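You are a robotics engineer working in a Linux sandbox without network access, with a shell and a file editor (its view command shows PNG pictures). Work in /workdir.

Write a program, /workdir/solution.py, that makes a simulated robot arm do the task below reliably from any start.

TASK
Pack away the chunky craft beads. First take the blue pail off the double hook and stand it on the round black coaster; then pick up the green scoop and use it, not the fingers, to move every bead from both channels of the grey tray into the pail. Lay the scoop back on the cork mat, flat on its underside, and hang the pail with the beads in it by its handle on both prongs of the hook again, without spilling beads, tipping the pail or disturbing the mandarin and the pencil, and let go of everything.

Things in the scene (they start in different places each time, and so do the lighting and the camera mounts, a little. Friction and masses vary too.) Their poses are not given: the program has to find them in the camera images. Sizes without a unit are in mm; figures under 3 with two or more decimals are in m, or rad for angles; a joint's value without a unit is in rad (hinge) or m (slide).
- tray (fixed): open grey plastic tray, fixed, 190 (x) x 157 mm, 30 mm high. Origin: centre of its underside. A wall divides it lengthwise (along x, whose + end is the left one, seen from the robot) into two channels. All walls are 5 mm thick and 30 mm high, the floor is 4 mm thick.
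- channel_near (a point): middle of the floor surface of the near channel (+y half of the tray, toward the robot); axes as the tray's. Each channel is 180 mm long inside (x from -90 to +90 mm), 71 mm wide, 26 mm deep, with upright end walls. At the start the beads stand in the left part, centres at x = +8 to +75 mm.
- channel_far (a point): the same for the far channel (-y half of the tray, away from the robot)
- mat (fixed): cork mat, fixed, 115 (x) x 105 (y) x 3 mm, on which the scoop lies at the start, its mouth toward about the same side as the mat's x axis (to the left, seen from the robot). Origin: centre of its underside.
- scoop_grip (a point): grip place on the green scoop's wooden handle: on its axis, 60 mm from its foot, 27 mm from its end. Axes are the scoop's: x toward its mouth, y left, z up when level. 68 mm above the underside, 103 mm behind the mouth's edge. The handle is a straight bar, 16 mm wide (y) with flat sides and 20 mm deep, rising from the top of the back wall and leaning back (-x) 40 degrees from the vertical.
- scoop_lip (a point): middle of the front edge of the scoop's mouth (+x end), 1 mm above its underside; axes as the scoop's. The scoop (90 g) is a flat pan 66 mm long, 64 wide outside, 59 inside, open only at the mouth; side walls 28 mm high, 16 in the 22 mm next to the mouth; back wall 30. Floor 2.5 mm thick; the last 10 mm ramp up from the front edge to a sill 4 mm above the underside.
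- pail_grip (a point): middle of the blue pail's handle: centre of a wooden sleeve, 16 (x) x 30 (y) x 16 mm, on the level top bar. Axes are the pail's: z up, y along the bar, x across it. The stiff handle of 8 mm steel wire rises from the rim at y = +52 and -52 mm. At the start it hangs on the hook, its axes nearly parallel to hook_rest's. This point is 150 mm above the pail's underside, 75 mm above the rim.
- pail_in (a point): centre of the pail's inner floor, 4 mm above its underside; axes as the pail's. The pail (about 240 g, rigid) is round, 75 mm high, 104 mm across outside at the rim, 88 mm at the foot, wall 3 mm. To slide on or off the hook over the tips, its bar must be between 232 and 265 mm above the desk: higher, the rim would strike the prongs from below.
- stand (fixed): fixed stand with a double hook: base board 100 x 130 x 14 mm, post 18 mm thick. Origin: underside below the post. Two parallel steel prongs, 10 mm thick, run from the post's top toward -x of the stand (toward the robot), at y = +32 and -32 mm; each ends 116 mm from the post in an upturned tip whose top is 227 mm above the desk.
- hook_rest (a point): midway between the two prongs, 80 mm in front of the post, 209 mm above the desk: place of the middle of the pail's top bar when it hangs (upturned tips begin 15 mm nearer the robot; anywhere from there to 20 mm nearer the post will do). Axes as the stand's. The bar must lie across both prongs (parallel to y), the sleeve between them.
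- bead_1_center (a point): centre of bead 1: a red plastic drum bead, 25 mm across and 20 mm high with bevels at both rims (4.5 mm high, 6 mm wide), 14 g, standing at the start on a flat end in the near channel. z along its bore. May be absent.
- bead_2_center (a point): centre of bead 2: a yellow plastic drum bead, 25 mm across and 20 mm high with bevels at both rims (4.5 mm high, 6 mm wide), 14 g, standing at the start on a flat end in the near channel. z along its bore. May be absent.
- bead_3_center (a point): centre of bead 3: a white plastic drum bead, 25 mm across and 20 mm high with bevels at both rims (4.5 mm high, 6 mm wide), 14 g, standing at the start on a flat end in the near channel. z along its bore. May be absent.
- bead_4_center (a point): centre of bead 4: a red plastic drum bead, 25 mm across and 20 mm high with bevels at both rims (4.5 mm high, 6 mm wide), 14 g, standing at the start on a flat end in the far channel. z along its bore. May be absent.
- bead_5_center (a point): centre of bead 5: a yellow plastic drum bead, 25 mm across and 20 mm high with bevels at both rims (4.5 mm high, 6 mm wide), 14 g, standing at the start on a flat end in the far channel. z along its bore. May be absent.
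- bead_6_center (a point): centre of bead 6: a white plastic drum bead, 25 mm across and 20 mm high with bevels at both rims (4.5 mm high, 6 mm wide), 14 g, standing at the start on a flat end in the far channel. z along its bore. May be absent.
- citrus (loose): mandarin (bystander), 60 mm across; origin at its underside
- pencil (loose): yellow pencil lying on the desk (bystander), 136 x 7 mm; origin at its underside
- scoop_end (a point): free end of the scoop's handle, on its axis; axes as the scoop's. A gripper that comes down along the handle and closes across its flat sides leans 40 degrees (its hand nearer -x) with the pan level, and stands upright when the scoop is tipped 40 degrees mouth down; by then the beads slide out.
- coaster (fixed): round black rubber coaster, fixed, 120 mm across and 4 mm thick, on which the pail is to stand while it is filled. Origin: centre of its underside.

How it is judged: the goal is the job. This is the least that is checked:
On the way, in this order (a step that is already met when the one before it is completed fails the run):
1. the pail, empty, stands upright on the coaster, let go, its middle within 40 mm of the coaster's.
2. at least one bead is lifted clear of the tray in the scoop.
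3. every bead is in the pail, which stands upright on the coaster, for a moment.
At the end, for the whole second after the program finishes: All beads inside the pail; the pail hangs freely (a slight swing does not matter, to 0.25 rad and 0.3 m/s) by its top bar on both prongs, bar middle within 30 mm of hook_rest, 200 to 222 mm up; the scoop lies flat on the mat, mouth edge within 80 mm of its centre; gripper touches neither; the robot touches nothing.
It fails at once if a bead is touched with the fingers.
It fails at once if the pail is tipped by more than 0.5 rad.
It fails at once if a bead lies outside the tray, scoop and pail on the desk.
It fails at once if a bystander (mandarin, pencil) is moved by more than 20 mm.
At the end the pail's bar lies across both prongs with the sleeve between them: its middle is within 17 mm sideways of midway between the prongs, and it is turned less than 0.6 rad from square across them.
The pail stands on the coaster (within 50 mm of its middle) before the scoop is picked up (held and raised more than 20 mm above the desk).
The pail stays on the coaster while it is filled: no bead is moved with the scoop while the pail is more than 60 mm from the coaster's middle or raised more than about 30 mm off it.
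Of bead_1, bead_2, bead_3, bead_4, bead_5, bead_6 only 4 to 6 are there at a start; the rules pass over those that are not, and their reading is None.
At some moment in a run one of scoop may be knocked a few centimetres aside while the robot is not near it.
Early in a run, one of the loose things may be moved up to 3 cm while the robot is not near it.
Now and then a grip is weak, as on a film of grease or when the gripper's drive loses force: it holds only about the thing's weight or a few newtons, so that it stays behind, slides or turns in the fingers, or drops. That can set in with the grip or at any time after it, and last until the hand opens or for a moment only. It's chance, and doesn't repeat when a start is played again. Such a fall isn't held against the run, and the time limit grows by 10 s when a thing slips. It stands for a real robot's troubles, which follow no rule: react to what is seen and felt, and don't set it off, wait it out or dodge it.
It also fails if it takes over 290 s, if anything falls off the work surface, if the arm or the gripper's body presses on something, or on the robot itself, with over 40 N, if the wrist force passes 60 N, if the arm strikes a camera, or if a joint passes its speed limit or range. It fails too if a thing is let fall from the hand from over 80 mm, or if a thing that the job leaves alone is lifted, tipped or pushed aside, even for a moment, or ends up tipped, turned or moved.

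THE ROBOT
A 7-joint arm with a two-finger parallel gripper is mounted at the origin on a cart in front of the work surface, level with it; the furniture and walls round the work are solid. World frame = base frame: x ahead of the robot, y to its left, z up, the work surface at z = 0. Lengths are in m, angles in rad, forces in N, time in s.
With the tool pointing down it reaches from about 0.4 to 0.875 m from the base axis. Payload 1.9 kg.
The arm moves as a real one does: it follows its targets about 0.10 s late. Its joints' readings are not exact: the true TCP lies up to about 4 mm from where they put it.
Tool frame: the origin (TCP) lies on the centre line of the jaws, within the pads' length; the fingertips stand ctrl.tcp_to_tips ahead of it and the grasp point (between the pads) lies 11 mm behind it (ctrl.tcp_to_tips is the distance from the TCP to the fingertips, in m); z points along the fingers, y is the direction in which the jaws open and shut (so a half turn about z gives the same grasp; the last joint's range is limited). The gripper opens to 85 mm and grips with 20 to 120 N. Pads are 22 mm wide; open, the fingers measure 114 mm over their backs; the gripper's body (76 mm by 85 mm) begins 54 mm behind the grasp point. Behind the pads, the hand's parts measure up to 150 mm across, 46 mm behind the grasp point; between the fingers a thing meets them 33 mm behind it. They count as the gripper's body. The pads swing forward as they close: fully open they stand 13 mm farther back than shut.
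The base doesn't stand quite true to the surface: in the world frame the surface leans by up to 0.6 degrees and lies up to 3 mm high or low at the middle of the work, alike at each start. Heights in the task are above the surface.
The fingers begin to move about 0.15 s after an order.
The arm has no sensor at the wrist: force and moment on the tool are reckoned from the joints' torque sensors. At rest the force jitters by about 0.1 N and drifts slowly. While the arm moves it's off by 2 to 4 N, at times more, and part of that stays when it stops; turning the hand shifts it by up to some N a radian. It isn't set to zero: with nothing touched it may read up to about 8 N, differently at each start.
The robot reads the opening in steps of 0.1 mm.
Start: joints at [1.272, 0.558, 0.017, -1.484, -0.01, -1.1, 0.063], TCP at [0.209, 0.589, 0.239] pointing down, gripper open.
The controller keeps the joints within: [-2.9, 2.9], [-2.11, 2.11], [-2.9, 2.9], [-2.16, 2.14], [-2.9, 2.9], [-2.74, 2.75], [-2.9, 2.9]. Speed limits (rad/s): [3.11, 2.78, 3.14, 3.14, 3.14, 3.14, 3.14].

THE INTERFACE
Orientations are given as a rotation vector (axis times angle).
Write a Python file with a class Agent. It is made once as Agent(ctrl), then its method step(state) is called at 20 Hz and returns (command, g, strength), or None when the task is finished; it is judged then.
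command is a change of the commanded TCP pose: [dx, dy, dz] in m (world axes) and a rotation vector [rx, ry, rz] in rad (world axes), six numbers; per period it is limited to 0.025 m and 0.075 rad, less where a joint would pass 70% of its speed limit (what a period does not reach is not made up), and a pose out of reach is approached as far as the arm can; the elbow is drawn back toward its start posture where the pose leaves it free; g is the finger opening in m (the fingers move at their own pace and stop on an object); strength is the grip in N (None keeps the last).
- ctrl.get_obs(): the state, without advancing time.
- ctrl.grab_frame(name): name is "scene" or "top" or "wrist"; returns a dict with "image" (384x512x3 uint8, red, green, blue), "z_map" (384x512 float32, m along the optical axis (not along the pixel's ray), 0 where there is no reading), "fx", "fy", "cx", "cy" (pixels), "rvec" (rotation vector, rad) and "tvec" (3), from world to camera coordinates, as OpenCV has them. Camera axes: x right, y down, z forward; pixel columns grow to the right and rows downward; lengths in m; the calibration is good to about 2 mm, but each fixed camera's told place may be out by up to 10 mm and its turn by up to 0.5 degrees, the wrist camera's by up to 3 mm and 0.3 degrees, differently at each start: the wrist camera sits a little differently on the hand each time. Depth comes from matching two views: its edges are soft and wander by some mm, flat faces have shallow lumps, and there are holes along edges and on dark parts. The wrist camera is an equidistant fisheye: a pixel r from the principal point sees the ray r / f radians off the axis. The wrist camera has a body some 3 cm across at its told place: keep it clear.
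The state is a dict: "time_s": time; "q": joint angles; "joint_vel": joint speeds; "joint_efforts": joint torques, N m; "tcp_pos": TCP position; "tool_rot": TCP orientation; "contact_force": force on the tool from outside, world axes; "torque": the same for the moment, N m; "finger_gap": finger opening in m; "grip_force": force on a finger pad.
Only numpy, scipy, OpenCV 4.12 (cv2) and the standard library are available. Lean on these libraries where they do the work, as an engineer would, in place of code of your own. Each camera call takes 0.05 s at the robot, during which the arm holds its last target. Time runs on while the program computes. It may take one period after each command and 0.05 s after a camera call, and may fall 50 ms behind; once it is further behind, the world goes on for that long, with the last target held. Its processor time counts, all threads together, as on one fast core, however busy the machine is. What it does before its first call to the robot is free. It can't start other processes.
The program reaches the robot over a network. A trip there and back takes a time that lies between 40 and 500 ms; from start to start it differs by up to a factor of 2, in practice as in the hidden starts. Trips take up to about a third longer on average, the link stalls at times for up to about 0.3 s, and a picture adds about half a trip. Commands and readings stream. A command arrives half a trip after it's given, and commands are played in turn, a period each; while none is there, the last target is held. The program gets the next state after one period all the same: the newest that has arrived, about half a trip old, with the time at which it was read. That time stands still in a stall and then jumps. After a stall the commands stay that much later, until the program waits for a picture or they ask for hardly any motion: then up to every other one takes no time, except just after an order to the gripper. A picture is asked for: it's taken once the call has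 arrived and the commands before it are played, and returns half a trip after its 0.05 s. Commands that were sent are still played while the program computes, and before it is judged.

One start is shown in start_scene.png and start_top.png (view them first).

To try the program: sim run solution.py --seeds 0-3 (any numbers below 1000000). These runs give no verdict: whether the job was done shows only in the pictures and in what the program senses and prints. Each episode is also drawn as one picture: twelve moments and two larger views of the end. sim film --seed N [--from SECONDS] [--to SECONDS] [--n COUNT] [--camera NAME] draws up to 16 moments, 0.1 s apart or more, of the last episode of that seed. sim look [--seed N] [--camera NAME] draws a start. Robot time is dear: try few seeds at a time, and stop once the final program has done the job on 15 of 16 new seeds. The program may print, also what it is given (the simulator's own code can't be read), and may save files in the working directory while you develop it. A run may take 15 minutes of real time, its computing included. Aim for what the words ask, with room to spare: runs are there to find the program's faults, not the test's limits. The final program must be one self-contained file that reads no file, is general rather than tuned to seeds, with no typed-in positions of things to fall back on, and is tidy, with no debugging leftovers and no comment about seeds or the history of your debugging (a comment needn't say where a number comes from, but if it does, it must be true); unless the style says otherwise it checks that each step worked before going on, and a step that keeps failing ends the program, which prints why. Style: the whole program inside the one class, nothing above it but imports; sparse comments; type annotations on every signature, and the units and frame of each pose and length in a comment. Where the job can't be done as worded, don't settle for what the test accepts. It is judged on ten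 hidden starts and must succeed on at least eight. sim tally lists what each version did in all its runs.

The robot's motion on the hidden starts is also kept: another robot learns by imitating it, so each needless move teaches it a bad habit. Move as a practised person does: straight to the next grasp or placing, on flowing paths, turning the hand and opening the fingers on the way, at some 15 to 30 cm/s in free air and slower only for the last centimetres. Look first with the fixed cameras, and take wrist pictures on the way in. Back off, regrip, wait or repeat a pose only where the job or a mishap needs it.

View /workdir/start_scene.png

View /workdir/start_top.png

```bash
cd /workdir; ls -la; sim --help; sim run --help; sim look --help; sim film --help; nproc; python3 -V; python3 -c "import matplotlib"
```

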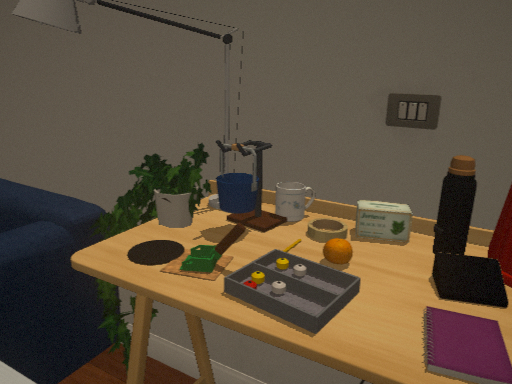

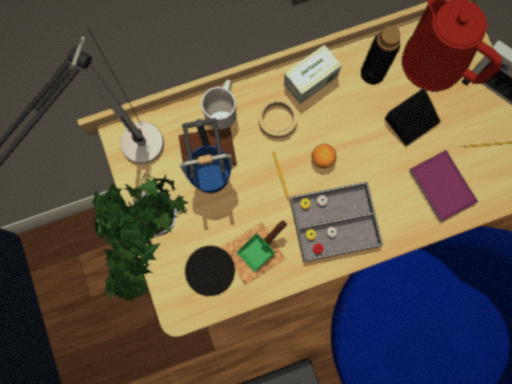

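```text
total 628
drwxr-xr-x  3 agent agent   4096 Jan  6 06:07 .
drwxr-xr-x 23 root  root    4096 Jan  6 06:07 ..
drwxr-xr-x  2 agent agent   4096 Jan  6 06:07 pics
-rw-r--r--  1 agent agent 308231 Jan  1  1970 start_scene.png
-rw-r--r--  1 agent agent 318818 Jan  1  1970 start_top.png
usage: sim [-h] {run,look,film,tally} ...

positional arguments:
  {run,look,film,tally}

options:
  -h, --help            show this help message and exit
usage: sim run [-h] [--seeds SEEDS] [--film] program

positional arguments:
  program

options:
  -h, --help     show this help message and exit
  --seeds SEEDS
  --film
usage: sim look [-h] [--seed SEED] [--camera CAMERA]

options:
  -h, --help       show this help message and exit
  --seed SEED
  --camera CAMERA
usage: sim film [-h] [--seed SEED] [--from START] [--to STOP] [--n N]
                [--camera CAMERA]

options:
  -h, --help       show this help message and exit
  --seed SEED
  --from START
  --to STOP
  --n N
  --camera CAMERA
4
Python 3.13.15
Traceback (most recent call last):
  File "<string>", line 1, in <module>
    import matplotlib
ModuleNotFoundError: No module named 'matplotlib'
```

```bash
cd /workdir; mkdir -p data; cat > cap.py <<'E'
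import numpy as np, pickle, time, os
class Agent:
    def __init__(s, ctrl):
        s.c=ctrl
        d={n:ctrl.grab_frame(n) for n in ('scene','top','wrist')}
        d['obs']=ctrl.get_obs()
        d['top2']=ctrl.grab_frame('top'); d['scene2']=ctrl.grab_frame('scene')
        print([a for a in dir(ctrl) if not a.startswith('_')], ctrl.tcp_to_tips)
        print(d['obs'])
        for n in ('scene','top','wrist'): print(n,{k:v for k,v in d[n].items() if k not in('image','z_map')})
        k=len(os.listdir('data'))
        pickle.dump(d,open(f'data/start{k}.pkl','wb'))
    def step(s,st): return None
E
time sim run cap.py --seeds 0-1; ls data pics; sim tally
```

```bash
cd /workdir; sim look --seed 2; sim look --seed 3 --camera wrist; ls pics
```

```text
seed 0: ran (2.45 s)
  peaks (forces smoothed over 0.04 s; joint_speed as a share of its limit): {'wrist_N': 0.14, 'joint_speed': 0.0}
  printed:
    ['IKError', 'get_obs', 'grab_frame', 'tcp_to_tips'] 0.008
    {'time_s': 0.625, 'q': array([ 1.27221264,  0.55747394,  0.01739277, -1.48483232, -0.01020917,
           -1.09959567,  0.0626044 ]), 'joint_vel': array([-0.00112569,  0.00065353,  0.00021242, -0.00051384,  0.0009131 ,
            0.0007129 ,  0.00011048]), 'joint_efforts': array([  0.51098967, -73.99779639,  -2.02883845,  15.28509702,
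            -0.36323042,  -0.46390409,  -0.12251564]), 'tcp_pos': array([0.20933591, 0.58865445, 0.23927886]), 'tool_rot': array([ 2.56681188e+00,  1.81127941e+00, -3.73069208e-04]), 'contact_force': array([ 1.69927655,  1.13446479, -2.93590765]), 'torque': array([ 0.10455307, -0.41982006, -0.10273689]), 'grip_force': 0.0, 'finger_gap': 0.085436}
    scene {'fx': 398.11955794544855, 'fy': 398.11955794544855, 'cx': 260.07718094630815, 'cy': 184.4360062469092, 'rvec': array([ 1.6380845 , -0.97969257,  0.67920292]), 'tvec': array([-0.44730596,  0.27856306,  0.46394897])}
    top {'fx': 599.851977458953, 'fy': 599.851977458953, 'cx': 259.89029431573215, 'cy': 184.7088529089577, 'rvec': array([ 2.16422996, -2.15345528,  0.24166992]), 'tvec': array([-0.1456513 ,  0.64696255,  1.34314346])}
    wrist {'fx': 297.3186396354542, 'fy': 297.3186396354542, 'cx': 253.84211284771854, 'cy': 192.95585506174208, 'rvec': array([-2.81576927,  0.48569657,  0.06916665]), 'tvec': array([-0.01940444,  0.56175608,  0.55667905])}
seed 1: ran (2.6 s)
  peaks (forces smoothed over 0.04 s; joint_speed as a share of its limit): {'wrist_N': 0.14, 'joint_speed': 0.0}
  printed:
    ['IKError', 'get_obs', 'grab_frame', 'tcp_to_tips'] 0.008
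    {'time_s': 0.7083, 'q': array([ 1.27220789,  0.55746769,  0.01739492, -1.48482869, -0.01020042,
           -1.09960093,  0.06260048]), 'joint_vel': array([ 1.29524562e-03, -7.86702615e-04,  3.38129001e-03, -1.55663677e-03,
            7.47087144e-05,  5.92790859e-05, -4.03307196e-04]), 'joint_efforts': array([-3.76512978e-02, -7.27575871e+01, -2.18838819e+00,  1.66556875e+01,
           -9.16653076e-01,  6.66724386e-01, -9.57050874e-02]), 'tcp_pos': array([0.20933537, 0.58865498, 0.23928349]), 'tool_rot': array([ 2.56682260e+00,  1.81128118e+00, -3.76031985e-04]), 'contact_force': array([-0.80557891, -3.22945182, -1.12543507]), 'torque': array([-0.14836103,  0.06673033, -0.09811041]), 'grip_force': 0.0, 'finger_gap': 0.085436}
    scene {'fx': 398.11955794544855, 'fy': 398.11955794544855, 'cx': 260.07718094630815, 'cy': 184.4360062469092, 'rvec': array([ 1.65694467, -0.95725461,  0.69884786]), 'tvec': array([-0.44773299,  0.27021671,  0.43966253])}
    top {'fx': 599.851977458953, 'fy': 599.851977458953, 'cx': 259.89029431573215, 'cy': 184.7088529089577, 'rvec': array([ 2.1562873 , -2.18772431,  0.21827436]), 'tvec': array([-0.14552366,  0.61120626,  1.35054198])}
    wrist {'fx': 297.3186396354542, 'fy': 297.3186396354542, 'cx': 253.84211284771854, 'cy': 192.95585506174208, 'rvec': array([-2.81576962,  0.48569653,  0.06916662]), 'tvec': array([-0.01940643,  0.56175593,  0.55667912])}
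2 run
data:
start0.pkl
start1.pkl

pics:
version 1, cap.py: 2 runs, on seeds 0-1; peak wrist force 0 N, highest fall 0 mm, largest shift of a thing to be left alone 0 mm
The program as it stands hasn't run.

real	0m8.963s
user	0m0.026s
sys	0m0.005s
```

```text
picture: /workdir/pics/look_1.png
picture: /workdir/pics/look_2.png
look_1.png
look_2.png
```

```bash
cd /workdir; sim run cap.py --seeds 2-7 | grep seed; cat > v.py <<'E'
import pickle,cv2,numpy as np
rows=[]
for k in range(8):
    d=pickle.load(open(f'data/start{k}.pkl','rb'))
    rows.append(np.hstack([d[n]['image'][...,::-1] for n in('scene','top','wrist')]))
cv2.imwrite('a.png',np.vstack(rows[:4]));cv2.imwrite('b.png',np.vstack(rows[4:]))
E
python3 v.py
```

View /workdir/a.png

View /workdir/b.png

```text
seed 2: ran (2.79 s)
seed 3: ran (2.83 s)
seed 4: ran (2.44 s)
seed 5: ran (3.27 s)
seed 6: ran (2.74 s)
seed 7: ran (2.88 s)
```

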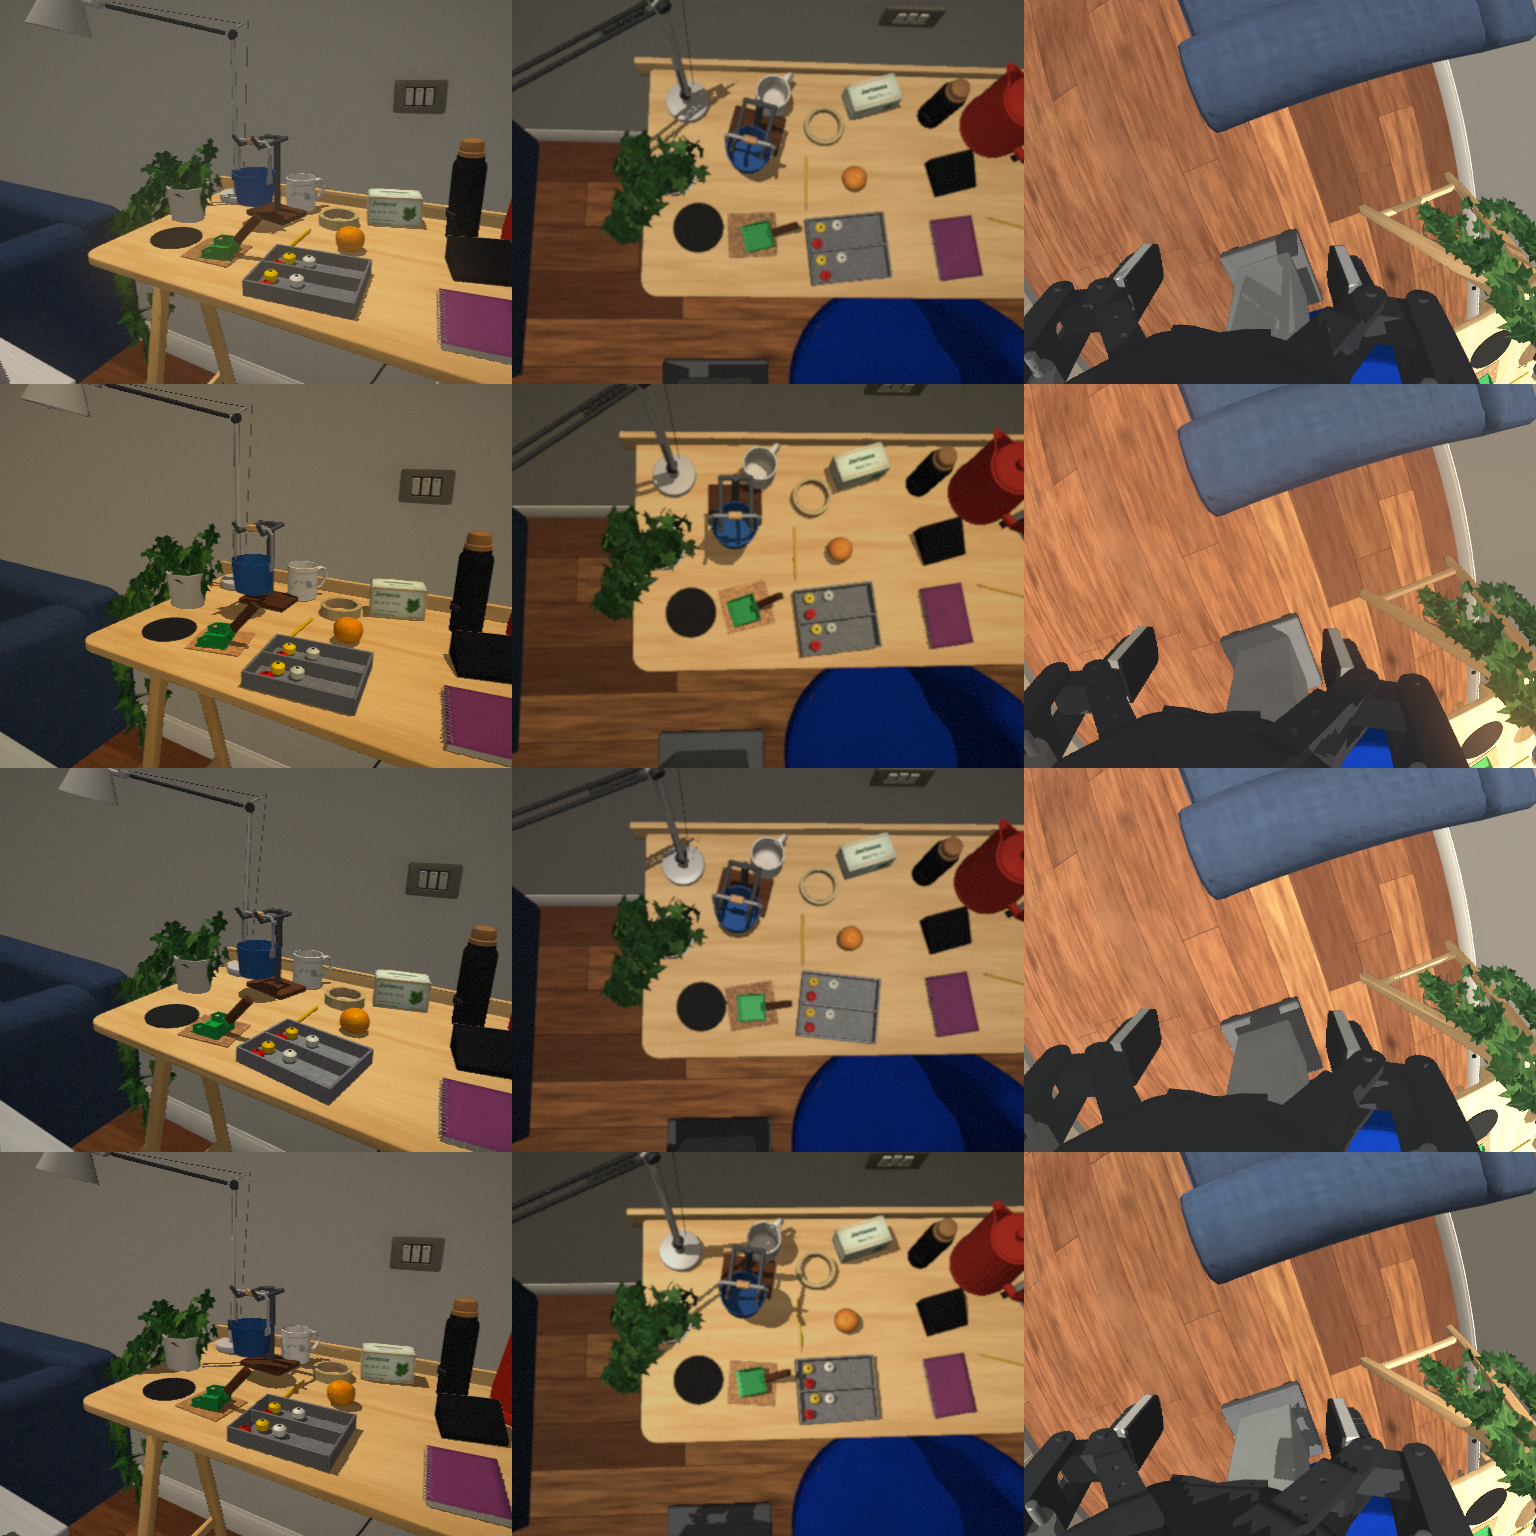

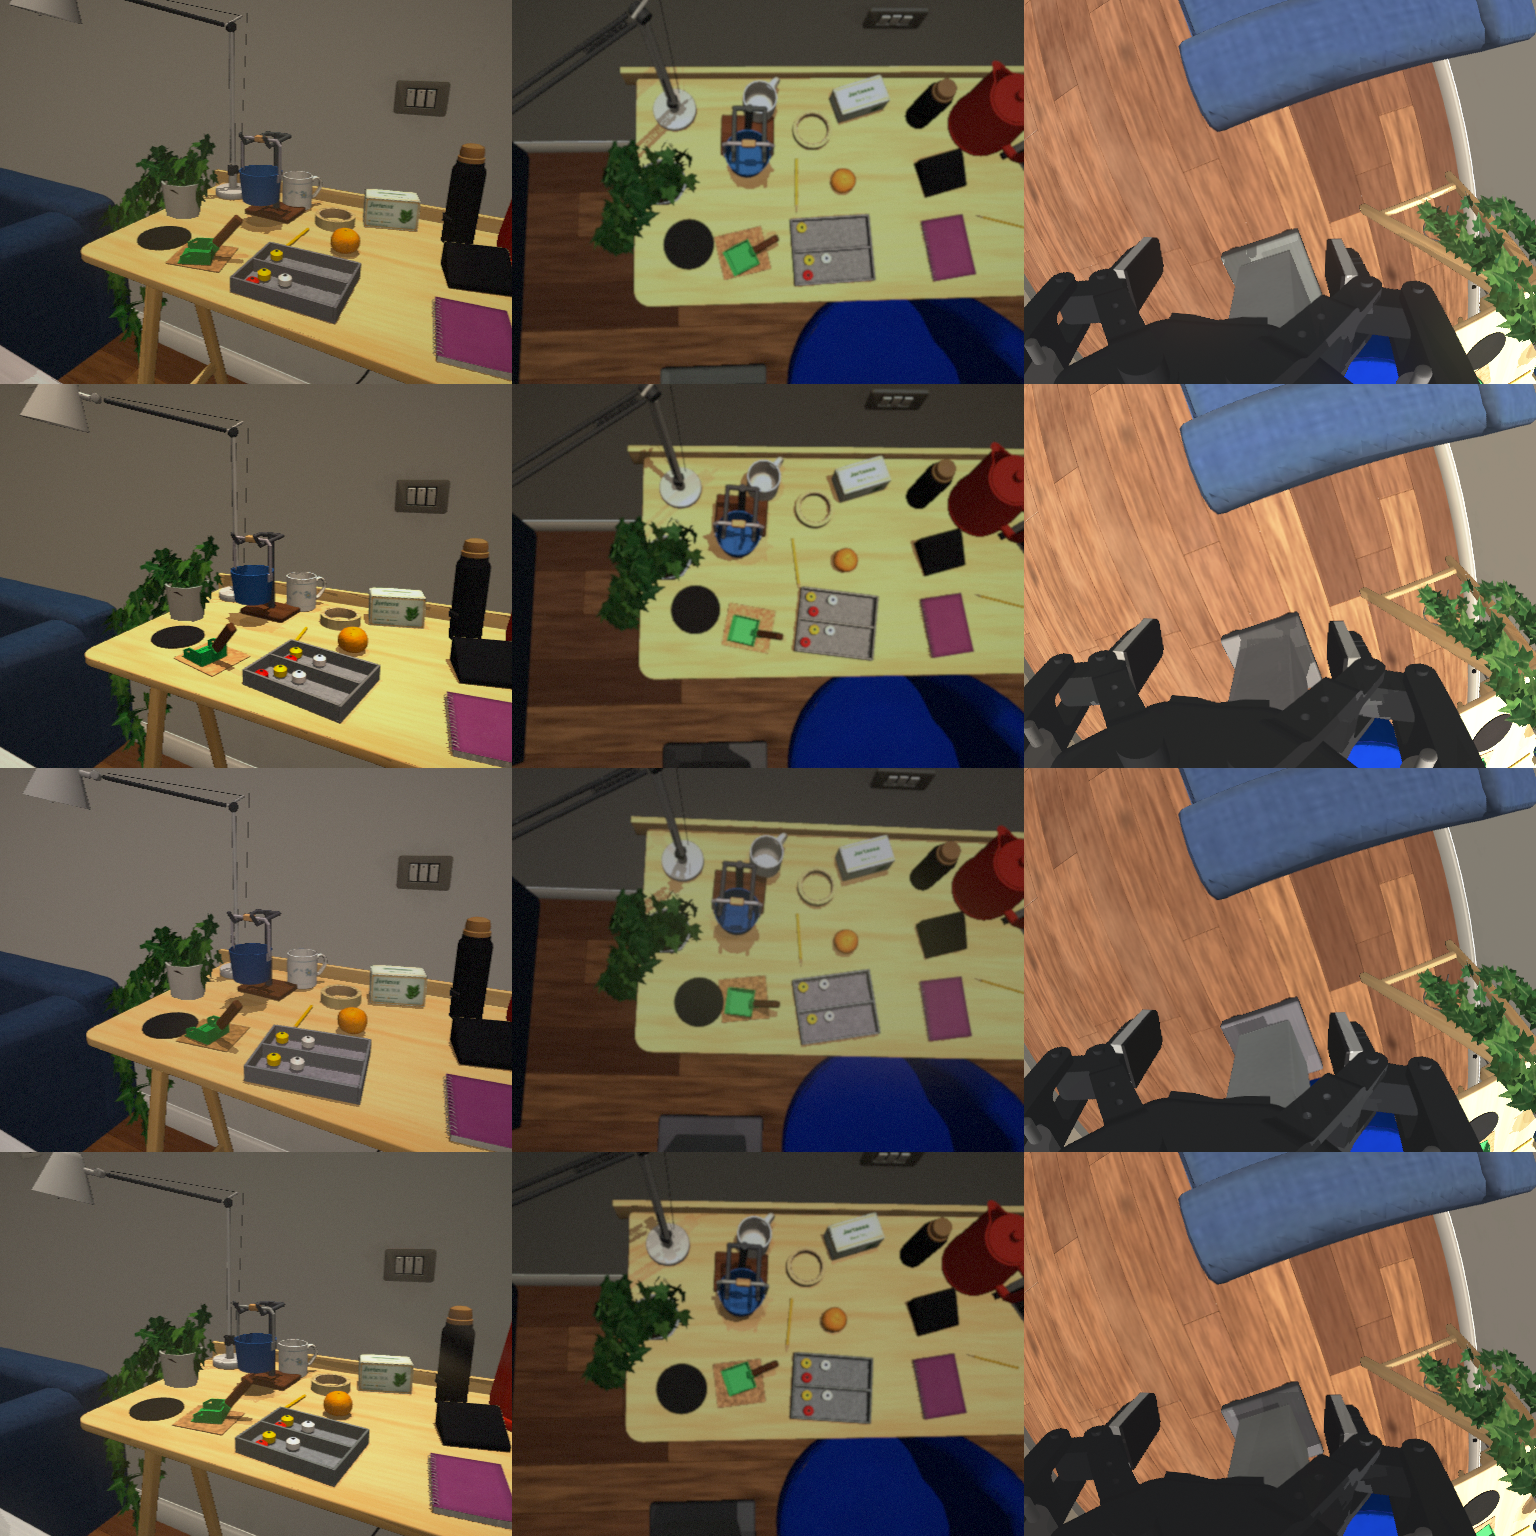

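```bash
cd /workdir; cat > u.py <<'E'
import pickle,cv2,numpy as np
from scipy.spatial.transform import Rotation as Ro
np.set_printoptions(precision=4,suppress=True,linewidth=150)
def load(f): return pickle.load(open(f,'rb'))
def cloud(f,fish=False):
    v,u=np.mgrid[:384,:512]
    x=(u-f['cx'])/f['fx'];y=(v-f['cy'])/f['fy']
    if fish:
        r=np.hypot(x,y)+1e-9; k=np.tan(r)/r; x=x*k;y=y*k
    z=f['z_map']
    P=np.stack([x*z,y*z,z],-1)
    R=Ro.from_rotvec(f['rvec']).as_matrix()
    return (P-f['tvec'])@R, z>0
def campos(f): return -Ro.from_rotvec(f['rvec']).as_matrix().T@f['tvec']
def ortho(f,fish=False,x0=.3,x1=1.0,y0=-.35,y1=.55,res=.001,zmax=.3,zmin=-.01,rad=1):
    P,ok=cloud(f,fish);P=P[ok];C=f['image'][ok][:,::-1]
    o=np.argsort(P[:,2]);P=P[o];C=C[o]
    H=int((x1-x0)/res);W=int((y1-y0)/res)
    im=np.zeros((H,W,3),np.uint8);h=np.zeros((H,W,3),np.uint8)
    i=((x1-P[:,0])/res).astype(int);j=((y1-P[:,1])/res).astype(int)
    m=(i>=rad)&(i<H-rad)&(j>=rad)&(j<W-rad)&(P[:,2]>-.05)
    col=cv2.applyColorMap(np.clip((P[:,2]-zmin)/(zmax-zmin)*255,0,255).astype(np.uint8)[:,None],cv2.COLORMAP_TURBO)[:,0]
    ii=np.stack([i[m]+a for a in range(-rad,rad+1) for b in range(-rad,rad+1)],1).ravel()
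    jj=np.stack([j[m]+b for a in range(-rad,rad+1) for b in range(-rad,rad+1)],1).ravel()
    n=(2*rad+1)**2
    im[ii,jj]=np.repeat(C[m],n,0);h[ii,jj]=np.repeat(col[m],n,0)
    for x in np.arange(np.ceil(x0*10)/10,x1,.1):
        cv2.putText(im,f'{x:.1f}',(0,int((x1-x)/res)),0,.4,(255,255,255));im[min(H-1,int((x1-x)/res)),::4]=255
    for y in np.arange(np.ceil(y0*10)/10,y1,.1):
        cv2.putText(im,f'{y:.1f}',(int((y1-y)/res),10),0,.4,(255,255,255));im[::4,min(W-1,int((y1-y)/res))]=255
    return np.hstack([im,h])
E
python3 -c "
from u import *
d=load('data/start0.pkl')
cv2.imwrite('a.png',np.vstack([ortho(d['top']),ortho(d['scene'])]))
for k in range(8):
  d=load(f'data/start{k}.pkl');o=d['obs'];R=Ro.from_rotvec(o['tool_rot']).as_matrix()
  print(campos(d['top']),campos(d['scene']),R.T@(campos(d['wrist'])-o['tcp_pos']))
print(R, R.T@Ro.from_rotvec(d['wrist']['rvec']).as_matrix().T)
ims=[]
for n in ('top','scene','wrist'):
  P,ok=cloud(d[n],n=='wrist'); z=P[...,2] if n!='wrist' else d[n]['z_map']*.2
  c=cv2.applyColorMap(np.clip((z+.01)/.08*255,0,255).astype(np.uint8),cv2.COLORMAP_TURBO);c[~ok]=0;ims.append(c)
cv2.imwrite('b.png',cv2.resize(np.vstack([np.hstack(ims[:2]),np.hstack([ims[2],d['wrist']['image'][...,::-1]])]),None,fx=1.7,fy=1.7))
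"
```

View /workdir/a.png

View /workdir/b.png

```text
[ 0.4139 -0.0653  1.4381] [-0.0853 -0.5865  0.3765] [ 0.0717  0.019  -0.1353]
[ 0.4087 -0.0744  1.4304] [-0.0674 -0.5669  0.3753] [ 0.0717  0.019  -0.1353]
[ 0.4134 -0.0842  1.4578] [-0.0803 -0.571   0.3857] [ 0.0717  0.019  -0.1353]
[ 0.3987 -0.0841  1.4638] [-0.0912 -0.5836  0.3812] [ 0.0717  0.019  -0.1353]
[ 0.4116 -0.0767  1.4253] [-0.0742 -0.5615  0.4007] [ 0.0717  0.019  -0.1353]
[ 0.3875 -0.0775  1.4566] [-0.0765 -0.5563  0.3762] [ 0.0717  0.019  -0.1353]
[ 0.3935 -0.0953  1.4602] [-0.0665 -0.5554  0.4014] [ 0.0717  0.019  -0.1353]
[ 0.409  -0.0676  1.4283] [-0.1003 -0.5764  0.3711] [ 0.0717  0.019  -0.1353]
[[ 0.3352  0.9422 -0.0002]
 [ 0.9422 -0.3352 -0.0002]
 [-0.0002 -0.0001 -1.    ]] [[ 0.0003 -0.959  -0.2833]
 [ 1.      0.      0.0009]
 [-0.0009 -0.2833  0.959 ]]
```

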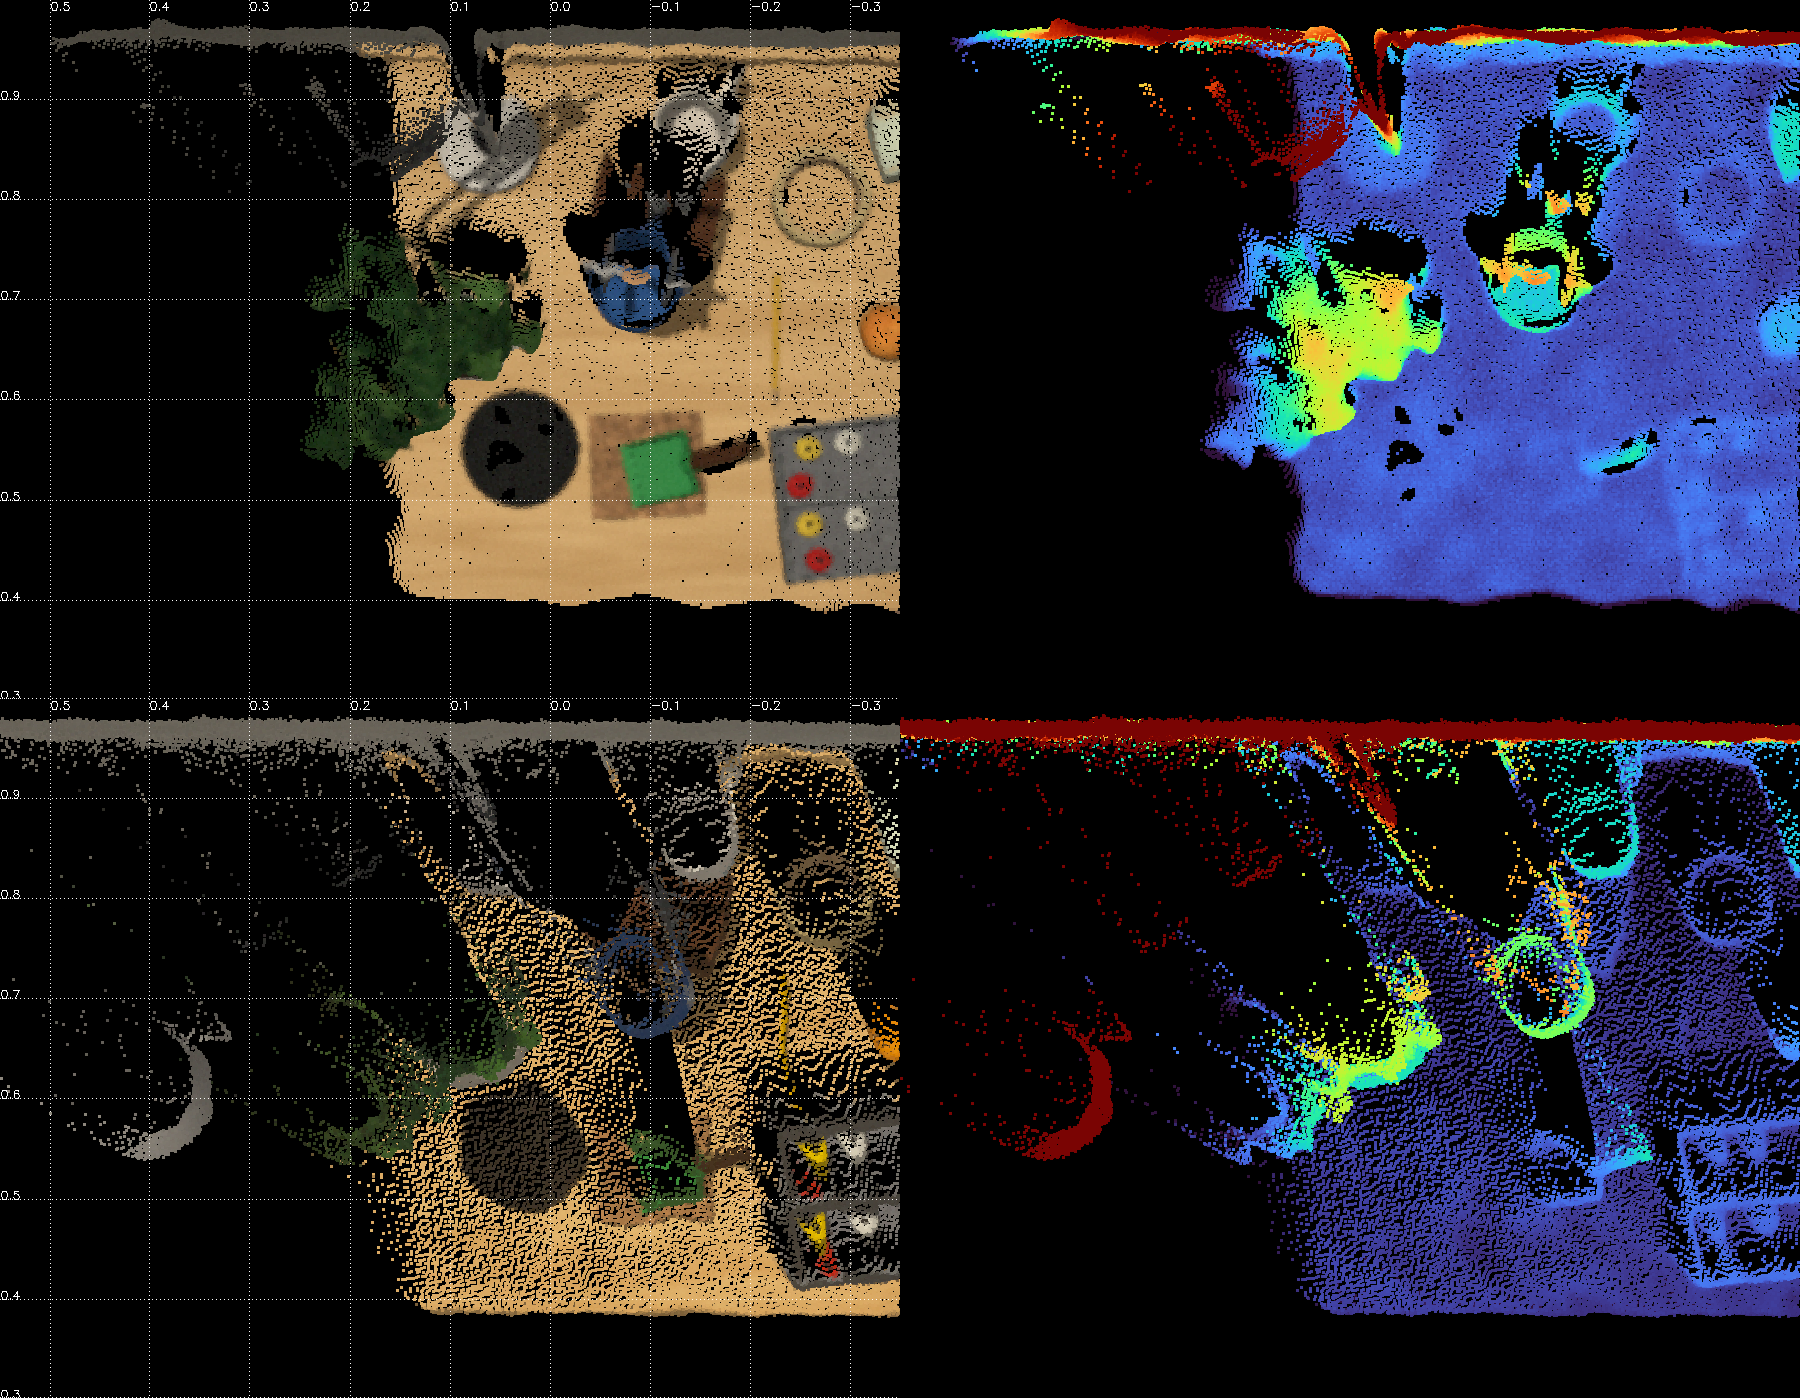

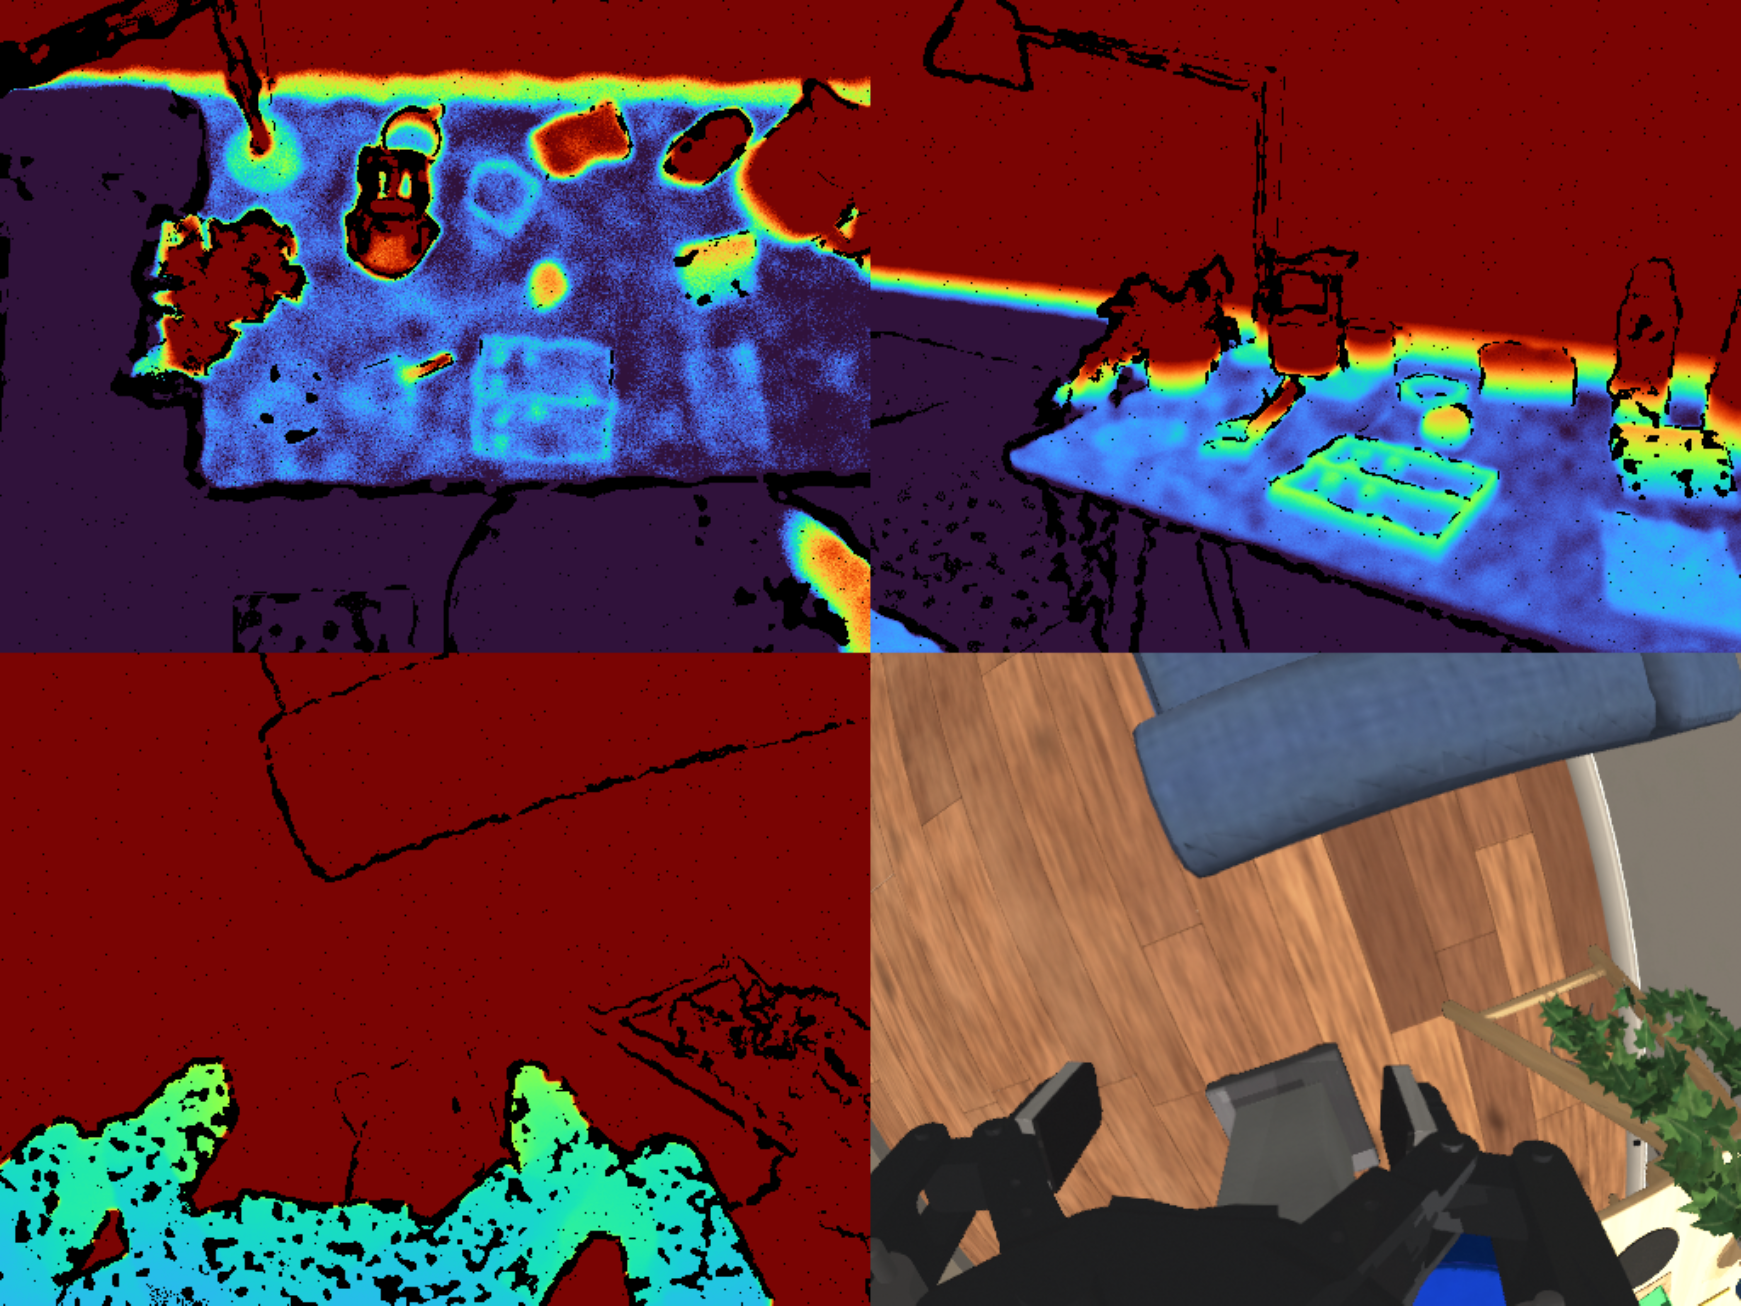

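```bash
cd /workdir; cat > t1.py <<'E'
from u import *
def rect(f,z,res=.002):
    X,Y=np.meshgrid(np.arange(.9,.36,-res),np.arange(.2,-.55,-res),indexing='ij')
    P=np.stack([X,Y,X*0+z],-1)@Ro.from_rotvec(f['rvec']).as_matrix().T+f['tvec']
    return cv2.remap(f['image'],(P[...,0]/P[...,2]*f['fx']+f['cx']).astype('f4'),(P[...,1]/P[...,2]*f['fy']+f['cy']).astype('f4'),cv2.INTER_LINEAR)
rows=[]
for k in range(8):
    d=load(f'data/start{k}.pkl');f=d['top'];im=rect(f,.003)
    P,ok=cloud(f);m=ok&(abs(P[...,2])<.015)&(P[...,0]>.3)
    desk=np.median(f['image'][m],0)
    pl=np.linalg.lstsq(np.c_[P[m][:,:2]-[.55,-.15],np.ones(m.sum())],P[m][:,2],rcond=None)[0]
    print(desk,pl)
    r=np.log((cv2.GaussianBlur(im.astype('f4'),(0,0),1)+2)/desk)
    g=lambda a,s:cv2.applyColorMap(np.clip(128+a/s*127,0,255).astype('u1'),cv2.COLORMAP_TURBO)
    rows.append(np.hstack([im[...,::-1],g(r[...,0]-r[...,1],.3),g(r[...,2]-r[...,0],1),g(r.mean(-1),2)]))
cv2.imwrite('a.png',np.vstack(rows[:7]))
E
python3 t1.py
```

View /workdir/a.png

```text
[193. 153.  98.] [0.0012 0.0007 0.0103]
[202. 155.  95.] [-0.0047  0.011   0.    ]
[194. 153. 101.] [-0.0057  0.0003  0.0045]
[209. 164. 105.] [0.0019 0.0002 0.01  ]
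[172. 171. 109.] [ 0.0026  0.0045 -0.0051]
[175. 173. 107.] [-0.0034  0.0058 -0.0017]
[158. 153. 101.] [-0.0032  0.0033  0.0021]
[165. 147.  95.] [ 0.0011  0.0079 -0.0013]
```

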